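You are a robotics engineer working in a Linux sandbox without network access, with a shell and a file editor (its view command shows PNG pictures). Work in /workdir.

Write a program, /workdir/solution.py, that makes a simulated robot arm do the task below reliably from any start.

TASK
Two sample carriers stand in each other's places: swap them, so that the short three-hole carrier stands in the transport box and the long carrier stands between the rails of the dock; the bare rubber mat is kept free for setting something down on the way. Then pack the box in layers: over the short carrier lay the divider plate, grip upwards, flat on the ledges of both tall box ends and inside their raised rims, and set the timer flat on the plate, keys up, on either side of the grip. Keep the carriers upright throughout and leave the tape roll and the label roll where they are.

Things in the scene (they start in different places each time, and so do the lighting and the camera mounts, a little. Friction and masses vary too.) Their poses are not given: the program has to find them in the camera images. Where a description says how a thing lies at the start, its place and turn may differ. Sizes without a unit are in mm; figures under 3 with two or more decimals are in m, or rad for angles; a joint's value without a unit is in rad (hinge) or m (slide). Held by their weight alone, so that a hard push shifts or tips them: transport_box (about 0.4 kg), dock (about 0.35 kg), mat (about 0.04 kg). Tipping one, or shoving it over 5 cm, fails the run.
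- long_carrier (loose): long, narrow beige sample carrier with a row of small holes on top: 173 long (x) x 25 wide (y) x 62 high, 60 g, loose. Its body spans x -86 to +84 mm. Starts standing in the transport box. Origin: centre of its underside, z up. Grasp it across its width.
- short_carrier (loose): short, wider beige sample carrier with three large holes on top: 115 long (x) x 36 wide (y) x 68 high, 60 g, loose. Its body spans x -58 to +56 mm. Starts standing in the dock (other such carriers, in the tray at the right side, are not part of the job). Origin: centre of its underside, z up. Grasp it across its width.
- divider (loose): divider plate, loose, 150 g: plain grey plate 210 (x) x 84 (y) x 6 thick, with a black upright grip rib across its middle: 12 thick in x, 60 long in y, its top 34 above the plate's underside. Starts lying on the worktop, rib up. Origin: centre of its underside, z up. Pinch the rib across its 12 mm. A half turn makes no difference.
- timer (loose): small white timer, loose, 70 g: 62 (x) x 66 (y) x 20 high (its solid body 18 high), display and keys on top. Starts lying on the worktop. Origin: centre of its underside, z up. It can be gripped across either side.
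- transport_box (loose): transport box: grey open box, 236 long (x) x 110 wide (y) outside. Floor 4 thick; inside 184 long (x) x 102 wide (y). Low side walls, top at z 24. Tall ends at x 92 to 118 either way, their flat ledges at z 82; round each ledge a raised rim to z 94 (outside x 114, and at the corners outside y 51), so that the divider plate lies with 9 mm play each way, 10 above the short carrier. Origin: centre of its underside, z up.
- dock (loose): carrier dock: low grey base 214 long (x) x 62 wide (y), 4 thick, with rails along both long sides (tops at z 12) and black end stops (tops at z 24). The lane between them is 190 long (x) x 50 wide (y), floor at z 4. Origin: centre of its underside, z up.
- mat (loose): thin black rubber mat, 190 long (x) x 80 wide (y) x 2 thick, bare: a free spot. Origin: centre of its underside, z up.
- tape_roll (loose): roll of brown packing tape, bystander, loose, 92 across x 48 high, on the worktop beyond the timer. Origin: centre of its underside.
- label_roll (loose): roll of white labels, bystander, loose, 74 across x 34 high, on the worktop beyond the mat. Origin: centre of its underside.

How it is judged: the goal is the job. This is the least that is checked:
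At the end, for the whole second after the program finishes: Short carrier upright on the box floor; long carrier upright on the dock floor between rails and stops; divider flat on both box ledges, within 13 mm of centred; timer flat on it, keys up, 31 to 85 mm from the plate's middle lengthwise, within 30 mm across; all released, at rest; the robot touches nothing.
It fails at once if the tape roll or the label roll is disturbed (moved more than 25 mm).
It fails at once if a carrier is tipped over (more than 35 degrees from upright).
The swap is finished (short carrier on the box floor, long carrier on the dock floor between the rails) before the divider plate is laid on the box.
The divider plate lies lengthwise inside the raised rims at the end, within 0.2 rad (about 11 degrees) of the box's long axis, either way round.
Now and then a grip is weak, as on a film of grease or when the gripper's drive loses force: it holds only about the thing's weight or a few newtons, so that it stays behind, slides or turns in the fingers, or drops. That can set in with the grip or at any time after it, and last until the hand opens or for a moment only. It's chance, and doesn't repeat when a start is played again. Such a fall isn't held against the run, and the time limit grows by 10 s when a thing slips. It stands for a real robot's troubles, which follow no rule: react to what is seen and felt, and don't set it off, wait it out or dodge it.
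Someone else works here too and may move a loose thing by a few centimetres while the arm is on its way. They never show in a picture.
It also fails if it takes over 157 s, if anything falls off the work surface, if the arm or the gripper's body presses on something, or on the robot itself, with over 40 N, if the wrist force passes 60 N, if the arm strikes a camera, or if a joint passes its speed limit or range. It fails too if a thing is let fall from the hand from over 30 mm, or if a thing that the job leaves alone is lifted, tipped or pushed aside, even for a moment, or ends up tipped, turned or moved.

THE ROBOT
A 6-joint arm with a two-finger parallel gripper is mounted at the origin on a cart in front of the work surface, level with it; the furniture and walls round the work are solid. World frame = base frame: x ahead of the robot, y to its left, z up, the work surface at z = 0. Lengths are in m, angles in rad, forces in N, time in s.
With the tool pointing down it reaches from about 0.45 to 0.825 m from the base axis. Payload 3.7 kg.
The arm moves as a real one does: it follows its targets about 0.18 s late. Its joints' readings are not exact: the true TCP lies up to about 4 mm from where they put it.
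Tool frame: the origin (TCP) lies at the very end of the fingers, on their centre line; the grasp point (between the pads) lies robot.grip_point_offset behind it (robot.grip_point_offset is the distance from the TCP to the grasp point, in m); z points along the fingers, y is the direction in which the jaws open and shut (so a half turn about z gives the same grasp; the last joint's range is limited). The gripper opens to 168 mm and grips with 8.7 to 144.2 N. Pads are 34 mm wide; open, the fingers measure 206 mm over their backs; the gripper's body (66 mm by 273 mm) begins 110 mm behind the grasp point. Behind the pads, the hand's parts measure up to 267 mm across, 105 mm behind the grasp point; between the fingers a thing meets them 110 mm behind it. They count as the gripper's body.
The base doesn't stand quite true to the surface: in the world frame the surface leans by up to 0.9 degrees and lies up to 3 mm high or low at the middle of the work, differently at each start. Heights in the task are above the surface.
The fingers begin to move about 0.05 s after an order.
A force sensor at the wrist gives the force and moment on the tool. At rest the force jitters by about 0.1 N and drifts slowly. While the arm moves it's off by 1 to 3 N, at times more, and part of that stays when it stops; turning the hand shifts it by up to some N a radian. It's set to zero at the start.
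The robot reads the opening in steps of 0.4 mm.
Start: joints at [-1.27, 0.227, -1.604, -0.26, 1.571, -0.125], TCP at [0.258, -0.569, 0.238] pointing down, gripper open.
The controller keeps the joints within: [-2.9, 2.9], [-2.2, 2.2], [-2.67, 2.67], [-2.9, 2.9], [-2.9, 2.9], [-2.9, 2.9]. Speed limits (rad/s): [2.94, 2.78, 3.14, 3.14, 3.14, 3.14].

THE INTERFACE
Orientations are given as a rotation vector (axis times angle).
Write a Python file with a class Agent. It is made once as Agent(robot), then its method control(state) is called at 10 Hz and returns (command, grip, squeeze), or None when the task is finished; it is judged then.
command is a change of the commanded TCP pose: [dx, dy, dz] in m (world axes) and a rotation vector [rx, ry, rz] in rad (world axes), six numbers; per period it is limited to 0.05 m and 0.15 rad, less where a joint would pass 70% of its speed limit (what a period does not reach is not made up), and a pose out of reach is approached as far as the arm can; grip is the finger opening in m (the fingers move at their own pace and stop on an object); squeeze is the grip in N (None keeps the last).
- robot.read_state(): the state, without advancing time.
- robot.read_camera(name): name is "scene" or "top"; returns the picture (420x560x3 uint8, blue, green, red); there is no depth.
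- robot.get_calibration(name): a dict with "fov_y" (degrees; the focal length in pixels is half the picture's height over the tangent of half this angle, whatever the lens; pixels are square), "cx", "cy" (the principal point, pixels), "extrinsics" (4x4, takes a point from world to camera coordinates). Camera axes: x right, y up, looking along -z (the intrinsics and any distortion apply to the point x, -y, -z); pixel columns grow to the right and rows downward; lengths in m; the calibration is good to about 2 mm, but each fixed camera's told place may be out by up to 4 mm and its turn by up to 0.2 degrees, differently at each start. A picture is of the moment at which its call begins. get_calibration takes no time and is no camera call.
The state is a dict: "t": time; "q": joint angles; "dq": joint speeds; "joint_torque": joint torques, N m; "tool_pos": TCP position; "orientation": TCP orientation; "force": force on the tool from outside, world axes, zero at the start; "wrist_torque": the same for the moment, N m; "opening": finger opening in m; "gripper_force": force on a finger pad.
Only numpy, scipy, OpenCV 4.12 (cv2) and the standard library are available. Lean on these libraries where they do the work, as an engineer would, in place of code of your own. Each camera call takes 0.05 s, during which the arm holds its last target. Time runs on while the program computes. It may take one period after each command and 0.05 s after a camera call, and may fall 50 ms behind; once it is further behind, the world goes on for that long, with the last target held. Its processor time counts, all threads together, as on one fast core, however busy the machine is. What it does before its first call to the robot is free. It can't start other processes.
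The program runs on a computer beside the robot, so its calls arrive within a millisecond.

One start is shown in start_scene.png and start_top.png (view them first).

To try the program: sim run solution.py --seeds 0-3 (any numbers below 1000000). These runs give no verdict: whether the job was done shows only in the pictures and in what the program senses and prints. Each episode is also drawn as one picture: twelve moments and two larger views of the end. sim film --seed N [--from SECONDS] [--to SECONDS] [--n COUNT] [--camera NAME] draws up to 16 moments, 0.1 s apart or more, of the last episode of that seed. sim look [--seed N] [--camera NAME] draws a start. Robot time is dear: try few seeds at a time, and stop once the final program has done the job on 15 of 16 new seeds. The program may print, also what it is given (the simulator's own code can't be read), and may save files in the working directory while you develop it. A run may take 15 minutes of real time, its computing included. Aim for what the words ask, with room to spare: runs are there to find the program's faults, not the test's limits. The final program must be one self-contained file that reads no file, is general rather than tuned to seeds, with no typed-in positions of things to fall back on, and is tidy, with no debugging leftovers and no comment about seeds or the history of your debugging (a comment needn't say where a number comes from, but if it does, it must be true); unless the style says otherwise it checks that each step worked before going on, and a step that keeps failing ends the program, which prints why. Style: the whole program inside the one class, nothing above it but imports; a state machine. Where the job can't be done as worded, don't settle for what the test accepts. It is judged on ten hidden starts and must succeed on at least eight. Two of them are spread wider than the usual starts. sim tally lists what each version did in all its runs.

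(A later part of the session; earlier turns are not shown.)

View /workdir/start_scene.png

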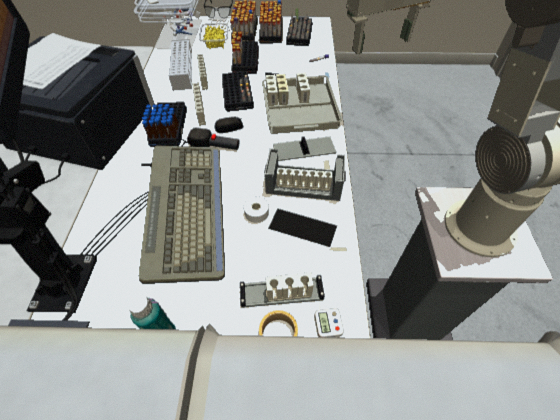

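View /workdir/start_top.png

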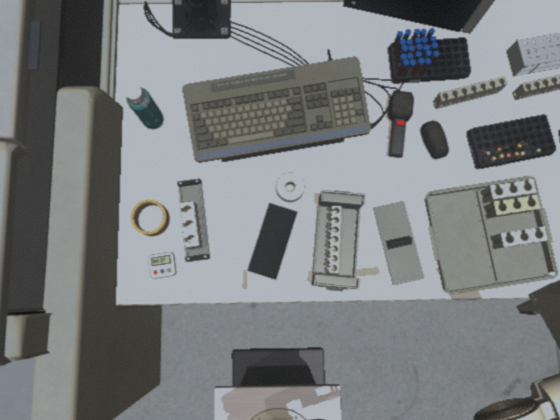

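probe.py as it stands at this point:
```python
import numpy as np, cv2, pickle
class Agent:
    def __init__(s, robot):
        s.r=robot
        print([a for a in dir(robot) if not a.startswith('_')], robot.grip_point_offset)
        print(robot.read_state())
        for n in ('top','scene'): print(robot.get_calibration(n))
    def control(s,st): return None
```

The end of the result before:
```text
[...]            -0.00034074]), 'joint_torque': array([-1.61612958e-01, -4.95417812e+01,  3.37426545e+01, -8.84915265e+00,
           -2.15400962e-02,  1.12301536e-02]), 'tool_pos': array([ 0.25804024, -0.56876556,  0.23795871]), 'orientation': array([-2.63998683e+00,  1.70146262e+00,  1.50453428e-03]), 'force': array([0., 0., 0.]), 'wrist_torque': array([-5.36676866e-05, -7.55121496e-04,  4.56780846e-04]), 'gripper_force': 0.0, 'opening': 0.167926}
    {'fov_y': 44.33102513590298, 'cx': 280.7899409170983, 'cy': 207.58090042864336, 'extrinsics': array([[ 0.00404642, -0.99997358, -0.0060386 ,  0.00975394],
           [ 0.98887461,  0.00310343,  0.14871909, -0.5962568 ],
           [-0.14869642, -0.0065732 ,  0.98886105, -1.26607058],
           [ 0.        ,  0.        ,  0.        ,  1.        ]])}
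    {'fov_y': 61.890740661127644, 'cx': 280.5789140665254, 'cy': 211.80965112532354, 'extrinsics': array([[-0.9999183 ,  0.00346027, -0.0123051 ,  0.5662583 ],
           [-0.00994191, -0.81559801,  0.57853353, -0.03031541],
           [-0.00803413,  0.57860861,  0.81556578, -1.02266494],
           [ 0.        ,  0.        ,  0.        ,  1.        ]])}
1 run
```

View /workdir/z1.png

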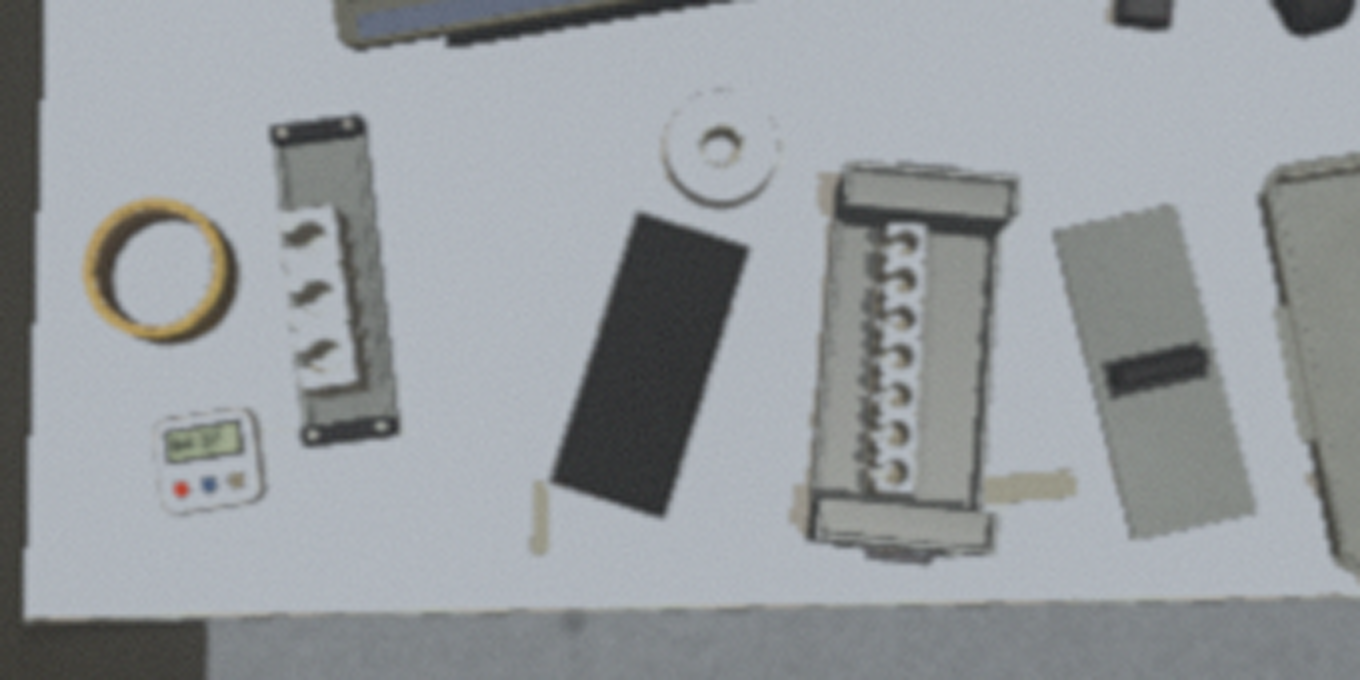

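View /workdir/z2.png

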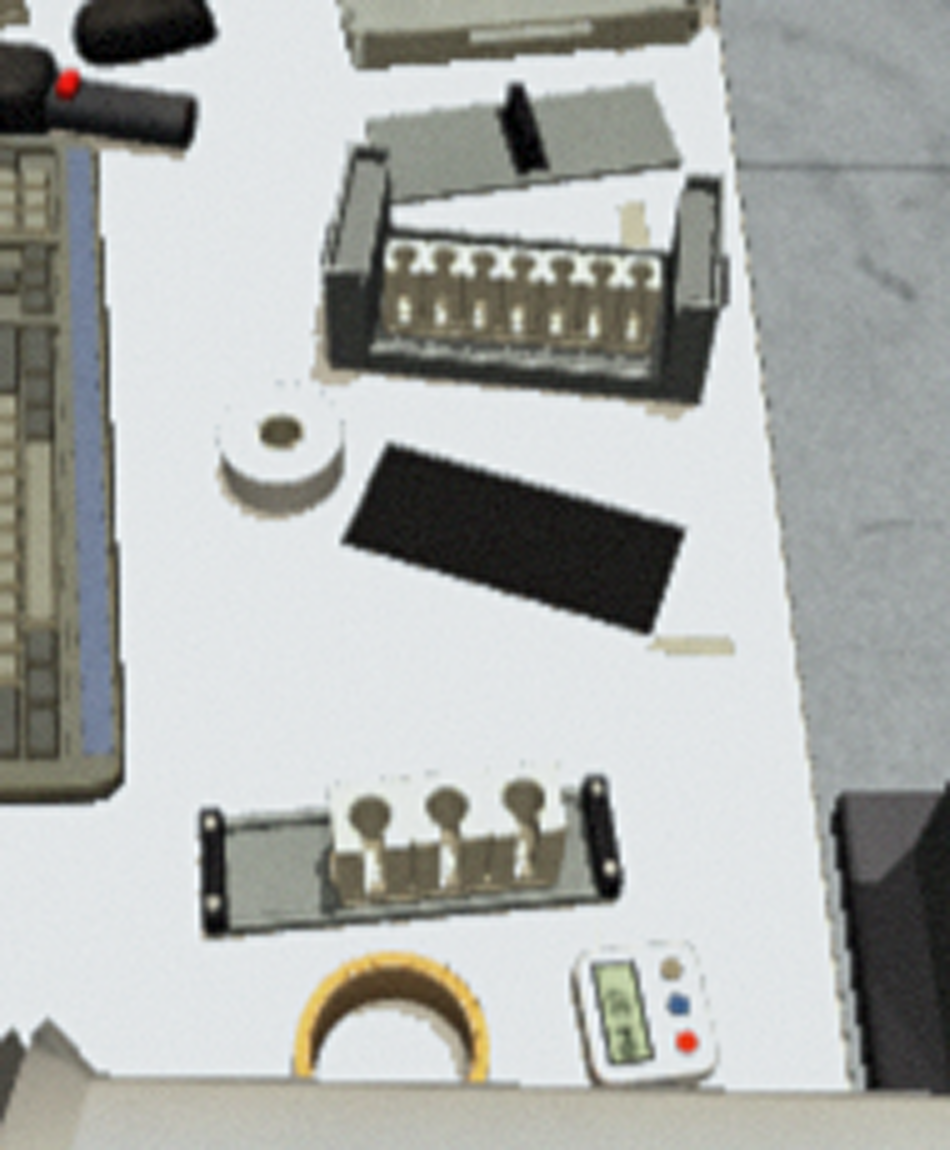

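```bash
cd /workdir; mkdir -p data; cat > probe.py <<'E'
import numpy as np, cv2, pickle, time
class Agent:
    def __init__(s, robot):
        d={n:([robot.read_camera(n) for i in range(3)],robot.get_calibration(n)) for n in ('top','scene')}
        name='data/s%d.pkl'%int(abs(d['top'][1]['cx']*1e6)%1e6)
        pickle.dump(d,open(name,'wb')); print(name)
    def control(s,st): return None
E
sim run probe.py --seeds 0-15 | grep -E "seed|data" | paste - - | awk '{gsub(":","",$2); print "mv " $NF " data/start" $2 ".pkl"}' | sh; ls data pics
python3 -c "
import cv2,pickle,numpy as np
for n,sl in (('top',np.s_[140:330,90:470]),('scene',np.s_[100:370,170:410])):
  ims=[pickle.load(open(f'data/start{i}.pkl','rb'))[n][0][0][sl] for i in range(16)]
  m=np.vstack([np.hstack(ims[i*4:i*4+4]) for i in range(4)])
  cv2.imwrite(f'm_{n}.png',cv2.resize(m,None,fx=1.3 if n=='top' else 1.6,fy=1.3 if n=='top' else 1.6))
"
```

View /workdir/m_top.png

View /workdir/m_scene.png

```text
data:
start0.pkl

pics:
mv: cannot stat 'data/s789940.pkl': No such file or directory
mv: cannot stat 'data/s789940.pkl': No such file or directory
mv: cannot stat 'data/s789940.pkl': No such file or directory
mv: cannot stat 'data/s789940.pkl': No such file or directory
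mv: cannot stat 'data/s789940.pkl': No such file or directory
mv: cannot stat 'data/s789940.pkl': No such file or directory
mv: cannot stat 'data/s789940.pkl': No such file or directory
mv: cannot stat 'data/s789940.pkl': No such file or directory
mv: cannot stat 'data/s789940.pkl': No such file or directory
mv: cannot stat 'data/s789940.pkl': No such file or directory
mv: cannot stat 'data/s789940.pkl': No such file or directory
mv: cannot stat 'data/s789940.pkl': No such file or directory
mv: cannot stat 'data/s789940.pkl': No such file or directory
mv: cannot stat 'data/s789940.pkl': No such file or directory
mv: cannot stat 'data/s789940.pkl': No such file or directory
Traceback (most recent call last):
  File "<string>", line 4, in <module>
    ims=[pickle.load(open(f'data/start{i}.pkl','rb'))[n][0][0][sl] for i in range(16)]
                     ~~~~^^^^^^^^^^^^^^^^^^^^^^^^^^^
FileNotFoundError: [Errno 2] No such file or directory: 'data/start1.pkl'
```

```text
The path /workdir/m_top.png does not exist. Please provide a valid path.
```

```text
The path /workdir/m_scene.png does not exist. Please provide a valid path.
```

```bash
cd /workdir; rm data/*; sed -i "s/d\['top'\]\[1\]\['cx'\]\*1e6/d['top'][1]['extrinsics'][0,3]*1e9/" probe.py
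sim run probe.py --seeds 0-15 | grep -E "seed|data" | paste - - | awk '{gsub(":","",$2); print "mv " $NF " data/start" $2 ".pkl"}' | sh; ls data pics
python3 -c "
import cv2,pickle,numpy as np
for n,sl in (('top',np.s_[140:330,90:470]),('scene',np.s_[100:370,170:410])):
  ims=[pickle.load(open(f'data/start{i}.pkl','rb'))[n][0][0][sl] for i in range(16)]
  m=np.vstack([np.hstack(ims[i*4:i*4+4]) for i in range(4)])
  cv2.imwrite(f'm_{n}.png',cv2.resize(m,None,fx=1.3 if n=='top' else 1.6,fy=1.3 if n=='top' else 1.6))
"
```

View /workdir/m_top.png

View /workdir/m_scene.png

```text
data:
start0.pkl
start1.pkl
start10.pkl
start11.pkl
start12.pkl
start13.pkl
start14.pkl
start15.pkl
start2.pkl
start3.pkl
start4.pkl
start5.pkl
start6.pkl
start7.pkl
start8.pkl
start9.pkl

pics:
```

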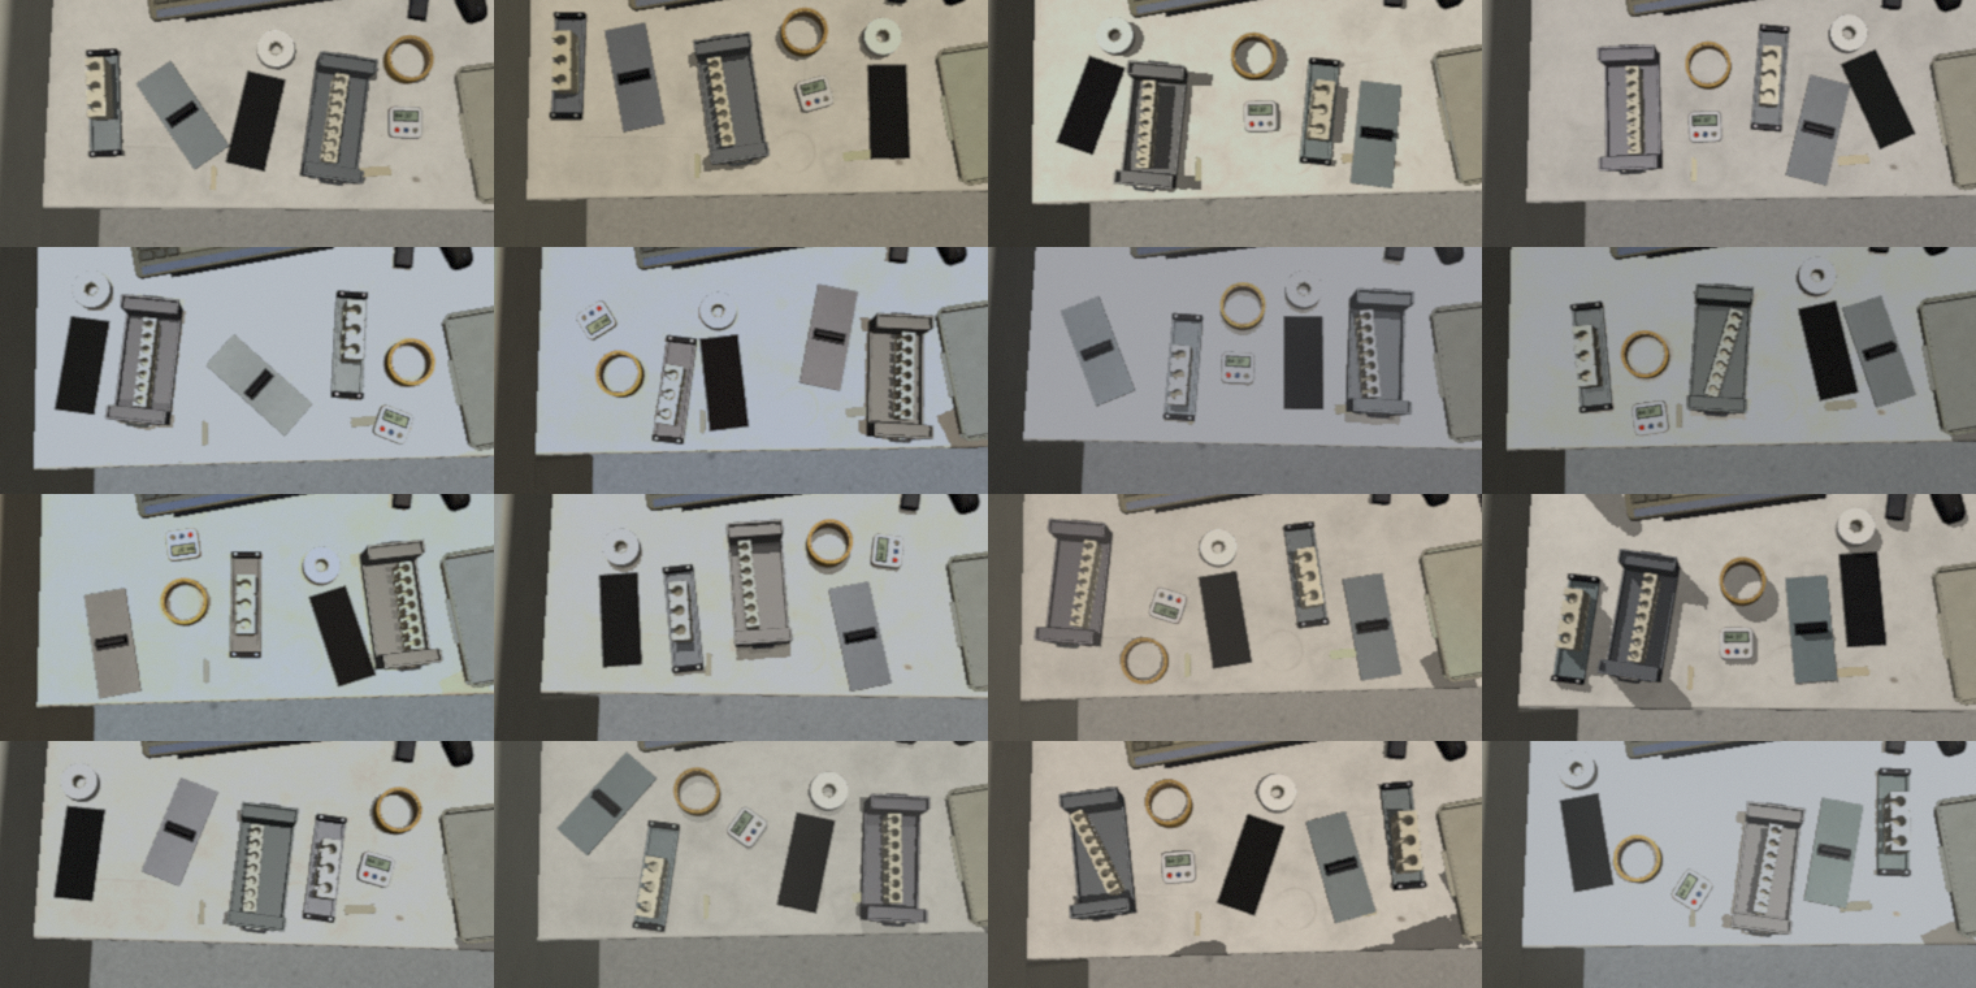

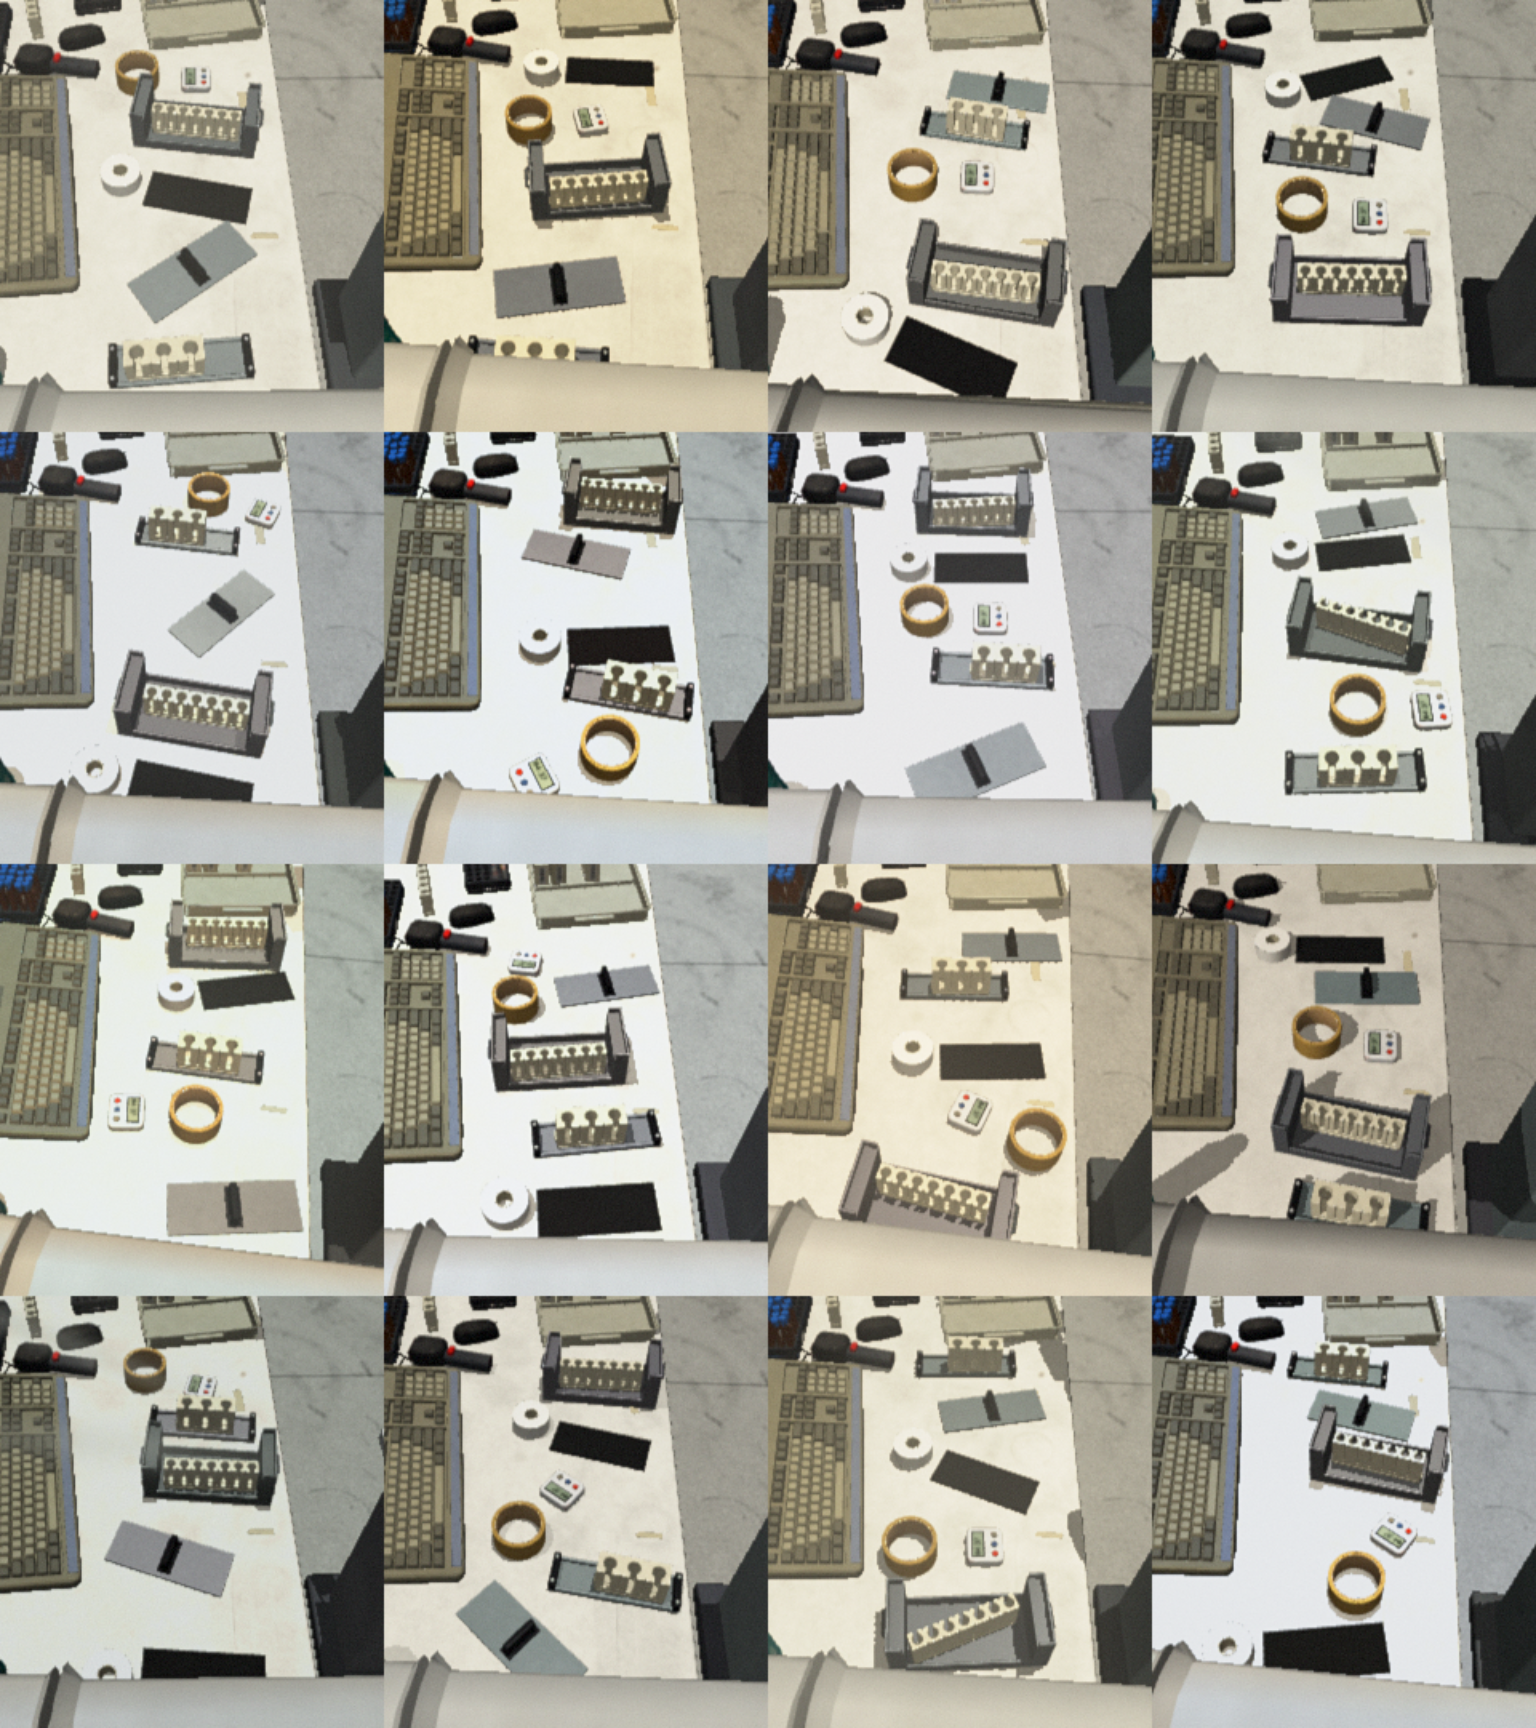

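```bash
cd /workdir; cat > probe2.py <<'E'
import numpy as np, cv2, pickle
from scipy.spatial.transform import Rotation as R
class Agent:
    def __init__(s, robot):
        s.r=robot; s.log=[]; s.pics=[]; s.g=s.run()
    def go(s,p,yaw,grip,v=0.03):
        Rg=R.from_euler('z',yaw)*R.from_rotvec([np.pi,0,0])
        p0,R0=s.p,s.R; rv=(Rg*R0.inv()).as_rotvec()
        n=int(max(np.linalg.norm(p-p0)/v,np.linalg.norm(rv)/.08,1)*1.5)+1
        for i in range(1,n+1):
            u=i/n;u=u*u*(3-2*u)
            pn=p0+(p-p0)*u; Rn=R.from_rotvec(rv*u)*R0
            c=np.r_[pn-s.p,(Rn*s.R.inv()).as_rotvec()]; s.p,s.R=pn,Rn
            yield c,grip,20
        for i in range(8): yield np.zeros(6),grip,20
        print(p,yaw,s.st['tool_pos'].round(4),s.st['q'].round(2),s.st['force'].round(2),s.st['opening'])
        s.pics.append((s.st,{n:s.r.read_camera(n) for n in('top','scene')}))
    def run(s):
        s.p=s.st['tool_pos'].copy(); s.R=R.from_rotvec(s.st['orientation'])
        print(s.R.as_matrix())
        for p,y,g in [((.45,-.4,.24),-.5,.07),((.55,-.25,.14),0,.07),((.55,0,.14),0,.07),((.55,0,.14),-1.57,.03),((.55,.2,.14),0,.168),((.48,.25,.2),0,.06),((.7,0,.2),0,.0),((.45,0,.3),-1.57,.06)]:
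            yield from s.go(np.array(p),y,g)
        pickle.dump((s.log,s.pics,{n:s.r.get_calibration(n) for n in('top','scene')}),open('data/p2.pkl','wb'))
    def control(s,st):
        s.st=st; c=next(s.g,None); s.log.append((st,getattr(s,'p',None))); return c
E
sim run probe2.py --seeds 0; ls pics
python3 -c "
import cv2,pickle,numpy as np
l,p,c=pickle.load(open('data/p2.pkl','rb'))
rows=[np.hstack([x[1][n] for x in p[k:k+4]]) for k in (0,4) for n in ('top','scene')]
cv2.imwrite('z1.png',np.vstack(rows))"
```

View /workdir/z1.png

```text
seed 0: ran (23.5 s)
  peaks (forces smoothed over 0.04 s; joint_speed as a share of its limit): {'wrist_N': 2.46, 'joint_speed': 0.25}
  printed:
    [[ 4.13051945e-01 -9.10707394e-01 -3.65817593e-04]
     [-9.10706616e-01 -4.13052075e-01  1.20091604e-03]
     [-1.24478483e-03 -1.62888203e-04 -9.99999212e-01]]
    [ 0.45 -0.4   0.24] -0.5 [ 0.45   -0.4005  0.2405] [-0.86  0.16 -1.68 -0.27  1.57 -0.36] [-1.5   0.12 -0.5 ] 0.069938
    [ 0.55 -0.25  0.14] 0 [ 0.5501 -0.2505  0.1406] [-0.56  0.29 -1.86 -0.57  1.57 -0.56] [-2.85 -0.84 -0.15] 0.069938
    [0.55 0.   0.14] 0 [ 0.5501 -0.0006  0.1405] [-0.14  0.14 -2.04 -0.61  1.57 -0.14] [-2.49 -0.94 -0.45] 0.069938
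    [0.55 0.   0.14] -1.57 [ 5.501e-01 -5.000e-04  1.405e-01] [-0.14  0.14 -2.04 -0.61  1.57  1.43] [ 0.71 -0.92 -0.02] 0.02992
    [0.55 0.2  0.14] 0 [0.5501 0.1995 0.1405] [ 0.21  0.24 -1.92 -0.59  1.57  0.21] [-2.94 -0.69  0.12] 0.167926
    [0.48 0.25 0.2 ] 0 [0.4802 0.2494 0.2002] [ 0.33  0.02 -1.96 -0.41  1.57  0.34] [-2.47 -1.51 -0.03] 0.05984
    [0.7 0.  0.2] 0 [ 7.001e-01 -5.000e-04  2.006e-01] [-0.11  0.48 -1.39 -0.29  1.57 -0.11] [-2.55 -0.59 -0.21] 0.000374
    [0.45 0.   0.3 ] -1.57 [ 4.501e-01 -4.000e-04  3.005e-01] [-0.17 -0.34 -1.95 -0.03  1.57  1.4 ] [ 0.92  0.03 -0.11] 0.05984
seed 0 drawn, picture: /workdir/pics/film_34_0.png
1 run
film_34_0.png
```

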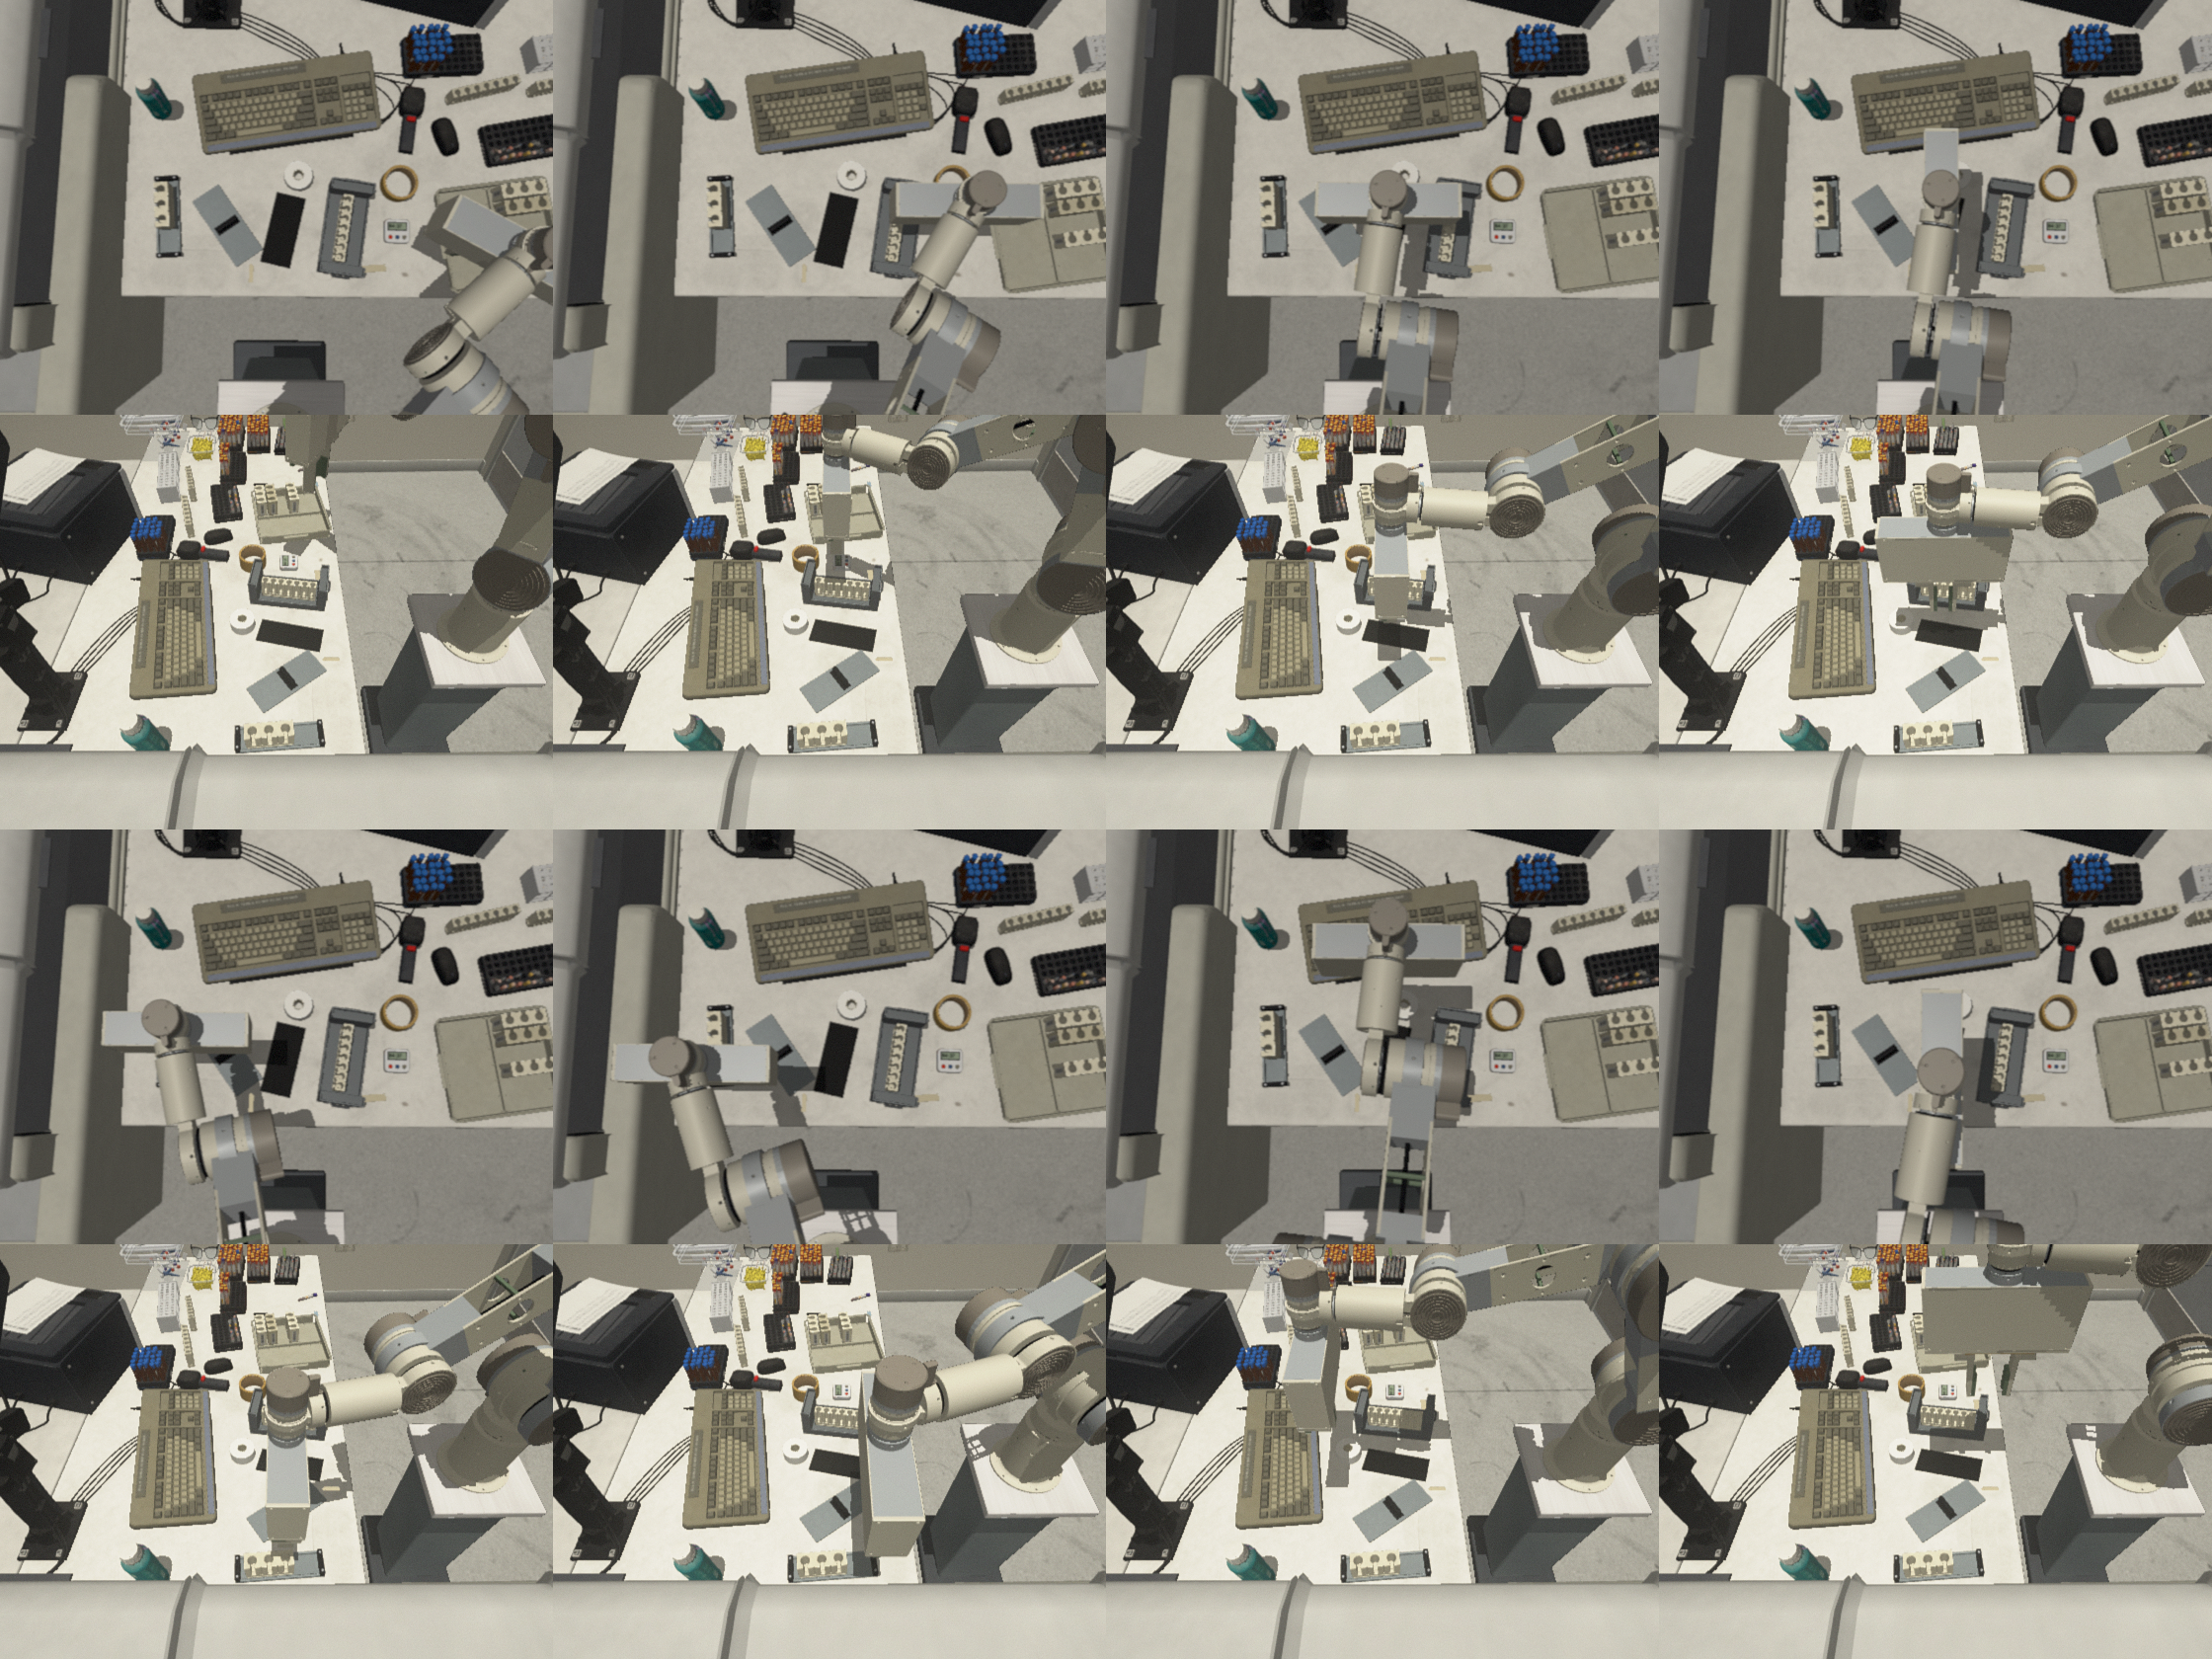

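View /workdir/pics/film_34_0.png

```bash
cd /workdir; cat > util.py <<'E'
import numpy as np, cv2, pickle
def cam(c):
    f=210/np.tan(np.radians(c['fov_y'])/2); E=np.diag([1,-1,-1,1])@c['extrinsics']
    K=np.array([[f,0,c['cx']],[0,f,c['cy']],[0,0,1]]); return K@E[:3]
def proj(P,X):
    h=X@P[:,:3].T+P[:,3]; return h[...,:2]/h[...,2:]
def back(P,uv,z):
    H=np.c_[P[:,0],P[:,1],P[:,2]*z+P[:,3]]; h=np.linalg.solve(H,np.r_[uv,1]); return h[:2]/h[2]
def tri(Ps,uvs):
    h=cv2.triangulatePoints(Ps[0],Ps[1],np.array(uvs[0],float),np.array(uvs[1],float))[:,0]; return h[:3]/h[3]
E
cat > t.py <<'E'
from util import *
from scipy.optimize import least_squares
from scipy.spatial.transform import Rotation as R
l,p,c=pickle.load(open('data/p2.pkl','rb'))
for n in c: print(n,np.linalg.inv(c[n]['extrinsics'])[:3,3])
q=np.array([s['q'] for s,_ in l]);T=np.array([s['tool_pos'] for s,_ in l])
r=T[:,0]*np.cos(q[:,0])+T[:,1]*np.sin(q[:,0]); lat=-T[:,0]*np.sin(q[:,0])+T[:,1]*np.cos(q[:,0])
print(lat.mean(),lat.std())
a=q[:,1]; b=q[:,1]-q[:,2]
print((b+q[:,3]).mean(),(b+q[:,3]).std())
n=len(q);o=np.ones(n);z=0*o
A=np.r_[np.c_[np.sin(a),np.sin(b),np.cos(b),o,z],np.c_[np.cos(a),np.cos(b),-np.sin(b),z,o]]
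x=np.linalg.lstsq(A,np.r_[r,T[:,2]],rcond=None);print(x[0],x[1])
a=[cv2.resize(p[k][1][n][y:y+210,x:x+200],None,fx=4,fy=4,interpolation=cv2.INTER_CUBIC) for k,n,x,y in ((2,'top',190,120),(3,'top',190,110),(3,'scene',190,30),(7,'scene',240,0))]
cv2.imwrite('z1.png',np.vstack([np.hstack(a[:2]),np.hstack(a[2:])]))
for s,pp in l[20:50]: print(round(s['t'],2),pp.round(4),s['tool_pos'].round(4),s['force'].round(2),s['opening'])
E
python3 t.py
```

View /workdir/z1.png

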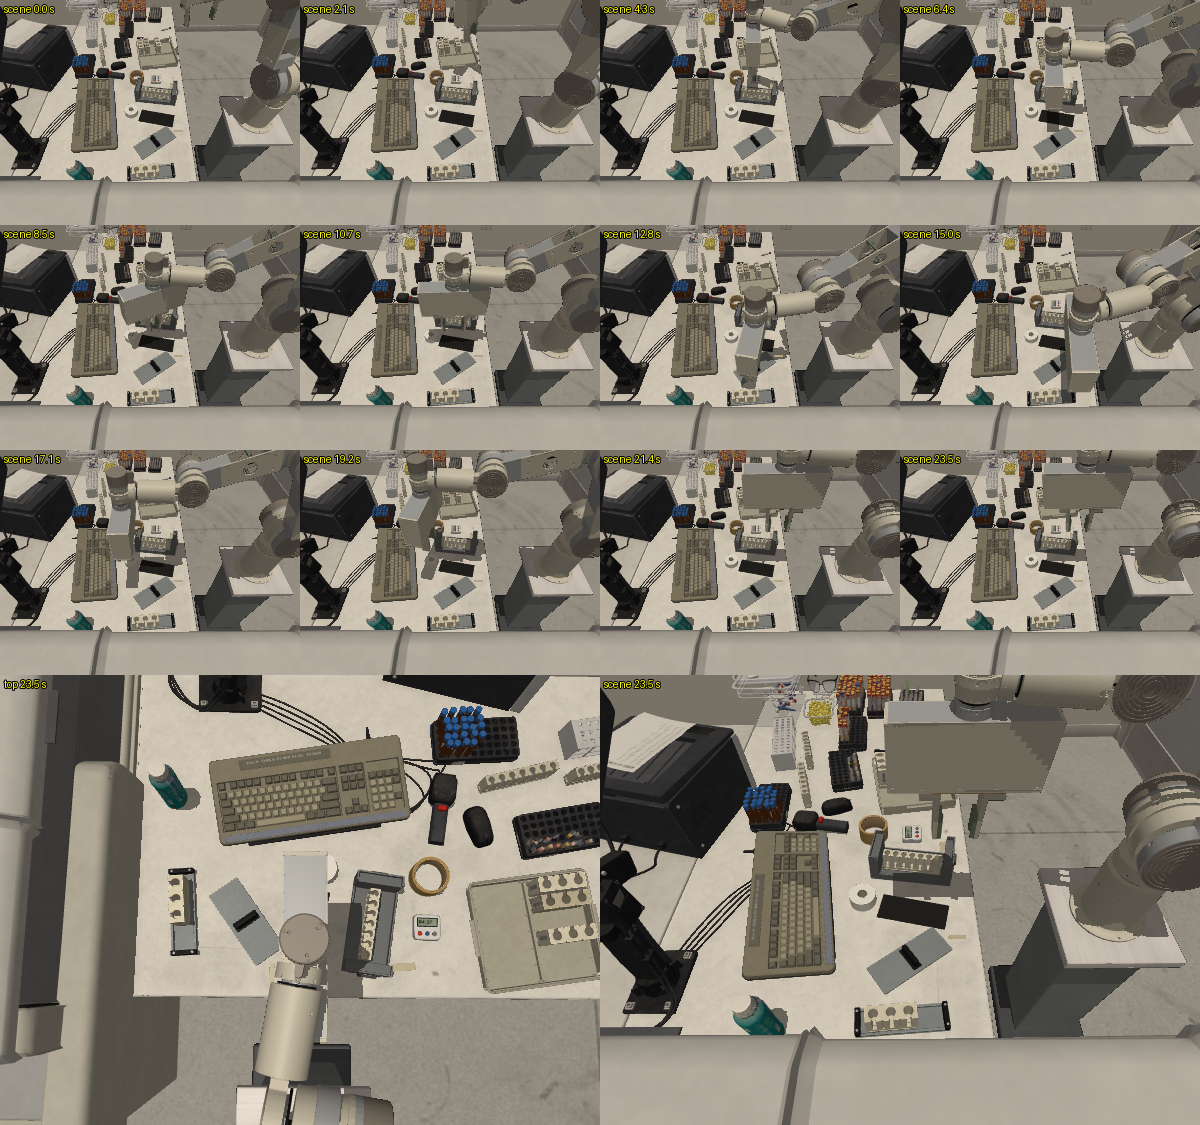

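```text
top [0.40132358 0.00328199 1.34070155]
scene [0.55769442 0.56503815 0.85855687]
0.07788461703999094 0.0001908743712135148
1.5696851470435271 0.0014317891615541086
[ 3.34143466e-01  3.26294634e-01  2.35890712e-04  2.30186440e-01
 -2.66375289e-03] [6.171624e-05]
2.0 [ 0.45 -0.4   0.24] [ 0.4499 -0.4007  0.2405] [-1.32 -0.01 -0.34] 0.069938
2.1 [ 0.4523 -0.3965  0.2377] [ 0.45   -0.4005  0.2405] [-1.5   0.12 -0.5 ] 0.069938
2.3 [ 0.4587 -0.3869  0.2313] [ 0.4502 -0.4003  0.2405] [-2.11  0.2  -0.36] 0.069938
2.4 [ 0.4683 -0.3726  0.2217] [ 0.4518 -0.3989  0.24  ] [-2.43 -1.27  0.24] 0.069938
2.5 [ 0.4801 -0.3549  0.2099] [ 0.456  -0.3928  0.2357] [-3.1  -1.62  0.27] 0.069938
2.6 [ 0.4932 -0.3352  0.1968] [ 0.4634 -0.3814  0.2278] [-3.06 -2.38  0.18] 0.069938
2.7 [ 0.5068 -0.3148  0.1832] [ 0.4738 -0.3658  0.2175] [-2.52  0.1  -0.98] 0.069938
2.8 [ 0.5199 -0.2951  0.1701] [ 0.486  -0.3477  0.2056] [-1.15 -0.92 -1.51] 0.069938
2.9 [ 0.5317 -0.2774  0.1583] [ 0.499  -0.3281  0.1926] [-1.51 -1.57  0.55] 0.069938
3.0 [ 0.5413 -0.2631  0.1487] [ 0.5121 -0.3081  0.1794] [-3.04 -2.61  0.46] 0.069938
3.1 [ 0.5477 -0.2535  0.1423] [ 0.5243 -0.2892  0.1667] [-0.82  1.31  0.24] 0.069938
3.2 [ 0.55 -0.25  0.14] [ 0.5348 -0.2726  0.1556] [-2.42 -0.44 -0.98] 0.069938
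3.3 [ 0.55 -0.25  0.14] [ 0.5427 -0.2602  0.1471] [-1.57  0.01 -1.56] 0.069938
3.4 [ 0.55 -0.25  0.14] [ 0.5472 -0.2534  0.1424] [-2.49 -0.07 -0.55] 0.069938
3.5 [ 0.55 -0.25  0.14] [ 0.5491 -0.2515  0.1411] [-2.39  0.06 -0.59] 0.069938
3.6 [ 0.55 -0.25  0.14] [ 0.5498 -0.2516  0.1415] [-3.06 -0.76 -0.45] 0.069938
3.7 [ 0.55 -0.25  0.14] [ 0.5499 -0.2516  0.1416] [-2.88 -0.96 -0.31] 0.069938
3.8 [ 0.55 -0.25  0.14] [ 0.55   -0.2513  0.1413] [-2.69 -1.08 -0.27] 0.069938
3.9 [ 0.55 -0.25  0.14] [ 0.55   -0.2509  0.1409] [-2.63 -1.26 -0.51] 0.069938
4.0 [ 0.55 -0.25  0.14] [ 0.5501 -0.2507  0.1407] [-3.15 -0.65 -0.26] 0.069938
4.1 [ 0.55   -0.2458  0.14  ] [ 0.5501 -0.2505  0.1406] [-2.85 -0.84 -0.15] 0.069938
4.3 [ 0.55   -0.2341  0.14  ] [ 0.5502 -0.2502  0.1405] [-2.48 -1.33  0.19] 0.069938
4.4 [ 0.55   -0.2162  0.14  ] [ 0.5498 -0.2478  0.1395] [-3.26 -2.09 -0.41] 0.069938
4.5 [ 0.55   -0.1936  0.14  ] [ 0.5495 -0.2402  0.1391] [-2.57 -2.76 -0.84] 0.069938
4.6 [ 0.55   -0.1675  0.14  ] [ 0.5498 -0.2263  0.1396] [-2.   -1.89 -0.21] 0.069938
4.7 [ 0.55   -0.1394  0.14  ] [ 0.5503 -0.2068  0.1404] [-2.99 -3.21  0.44] 0.069938
4.8 [ 0.55   -0.1106  0.14  ] [ 0.5507 -0.1832  0.1409] [-3.02 -2.33 -0.79] 0.069938
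4.9 [ 0.55   -0.0825  0.14  ] [ 0.5509 -0.1568  0.1411] [-1.87 -2.46  0.42] 0.069938
5.0 [ 0.55   -0.0564  0.14  ] [ 0.551  -0.1289  0.1413] [-1.55 -2.04 -0.23] 0.069938
5.1 [ 0.55   -0.0338  0.14  ] [ 0.5511 -0.1007  0.1414] [-4.22 -0.43 -1.62] 0.069938
```

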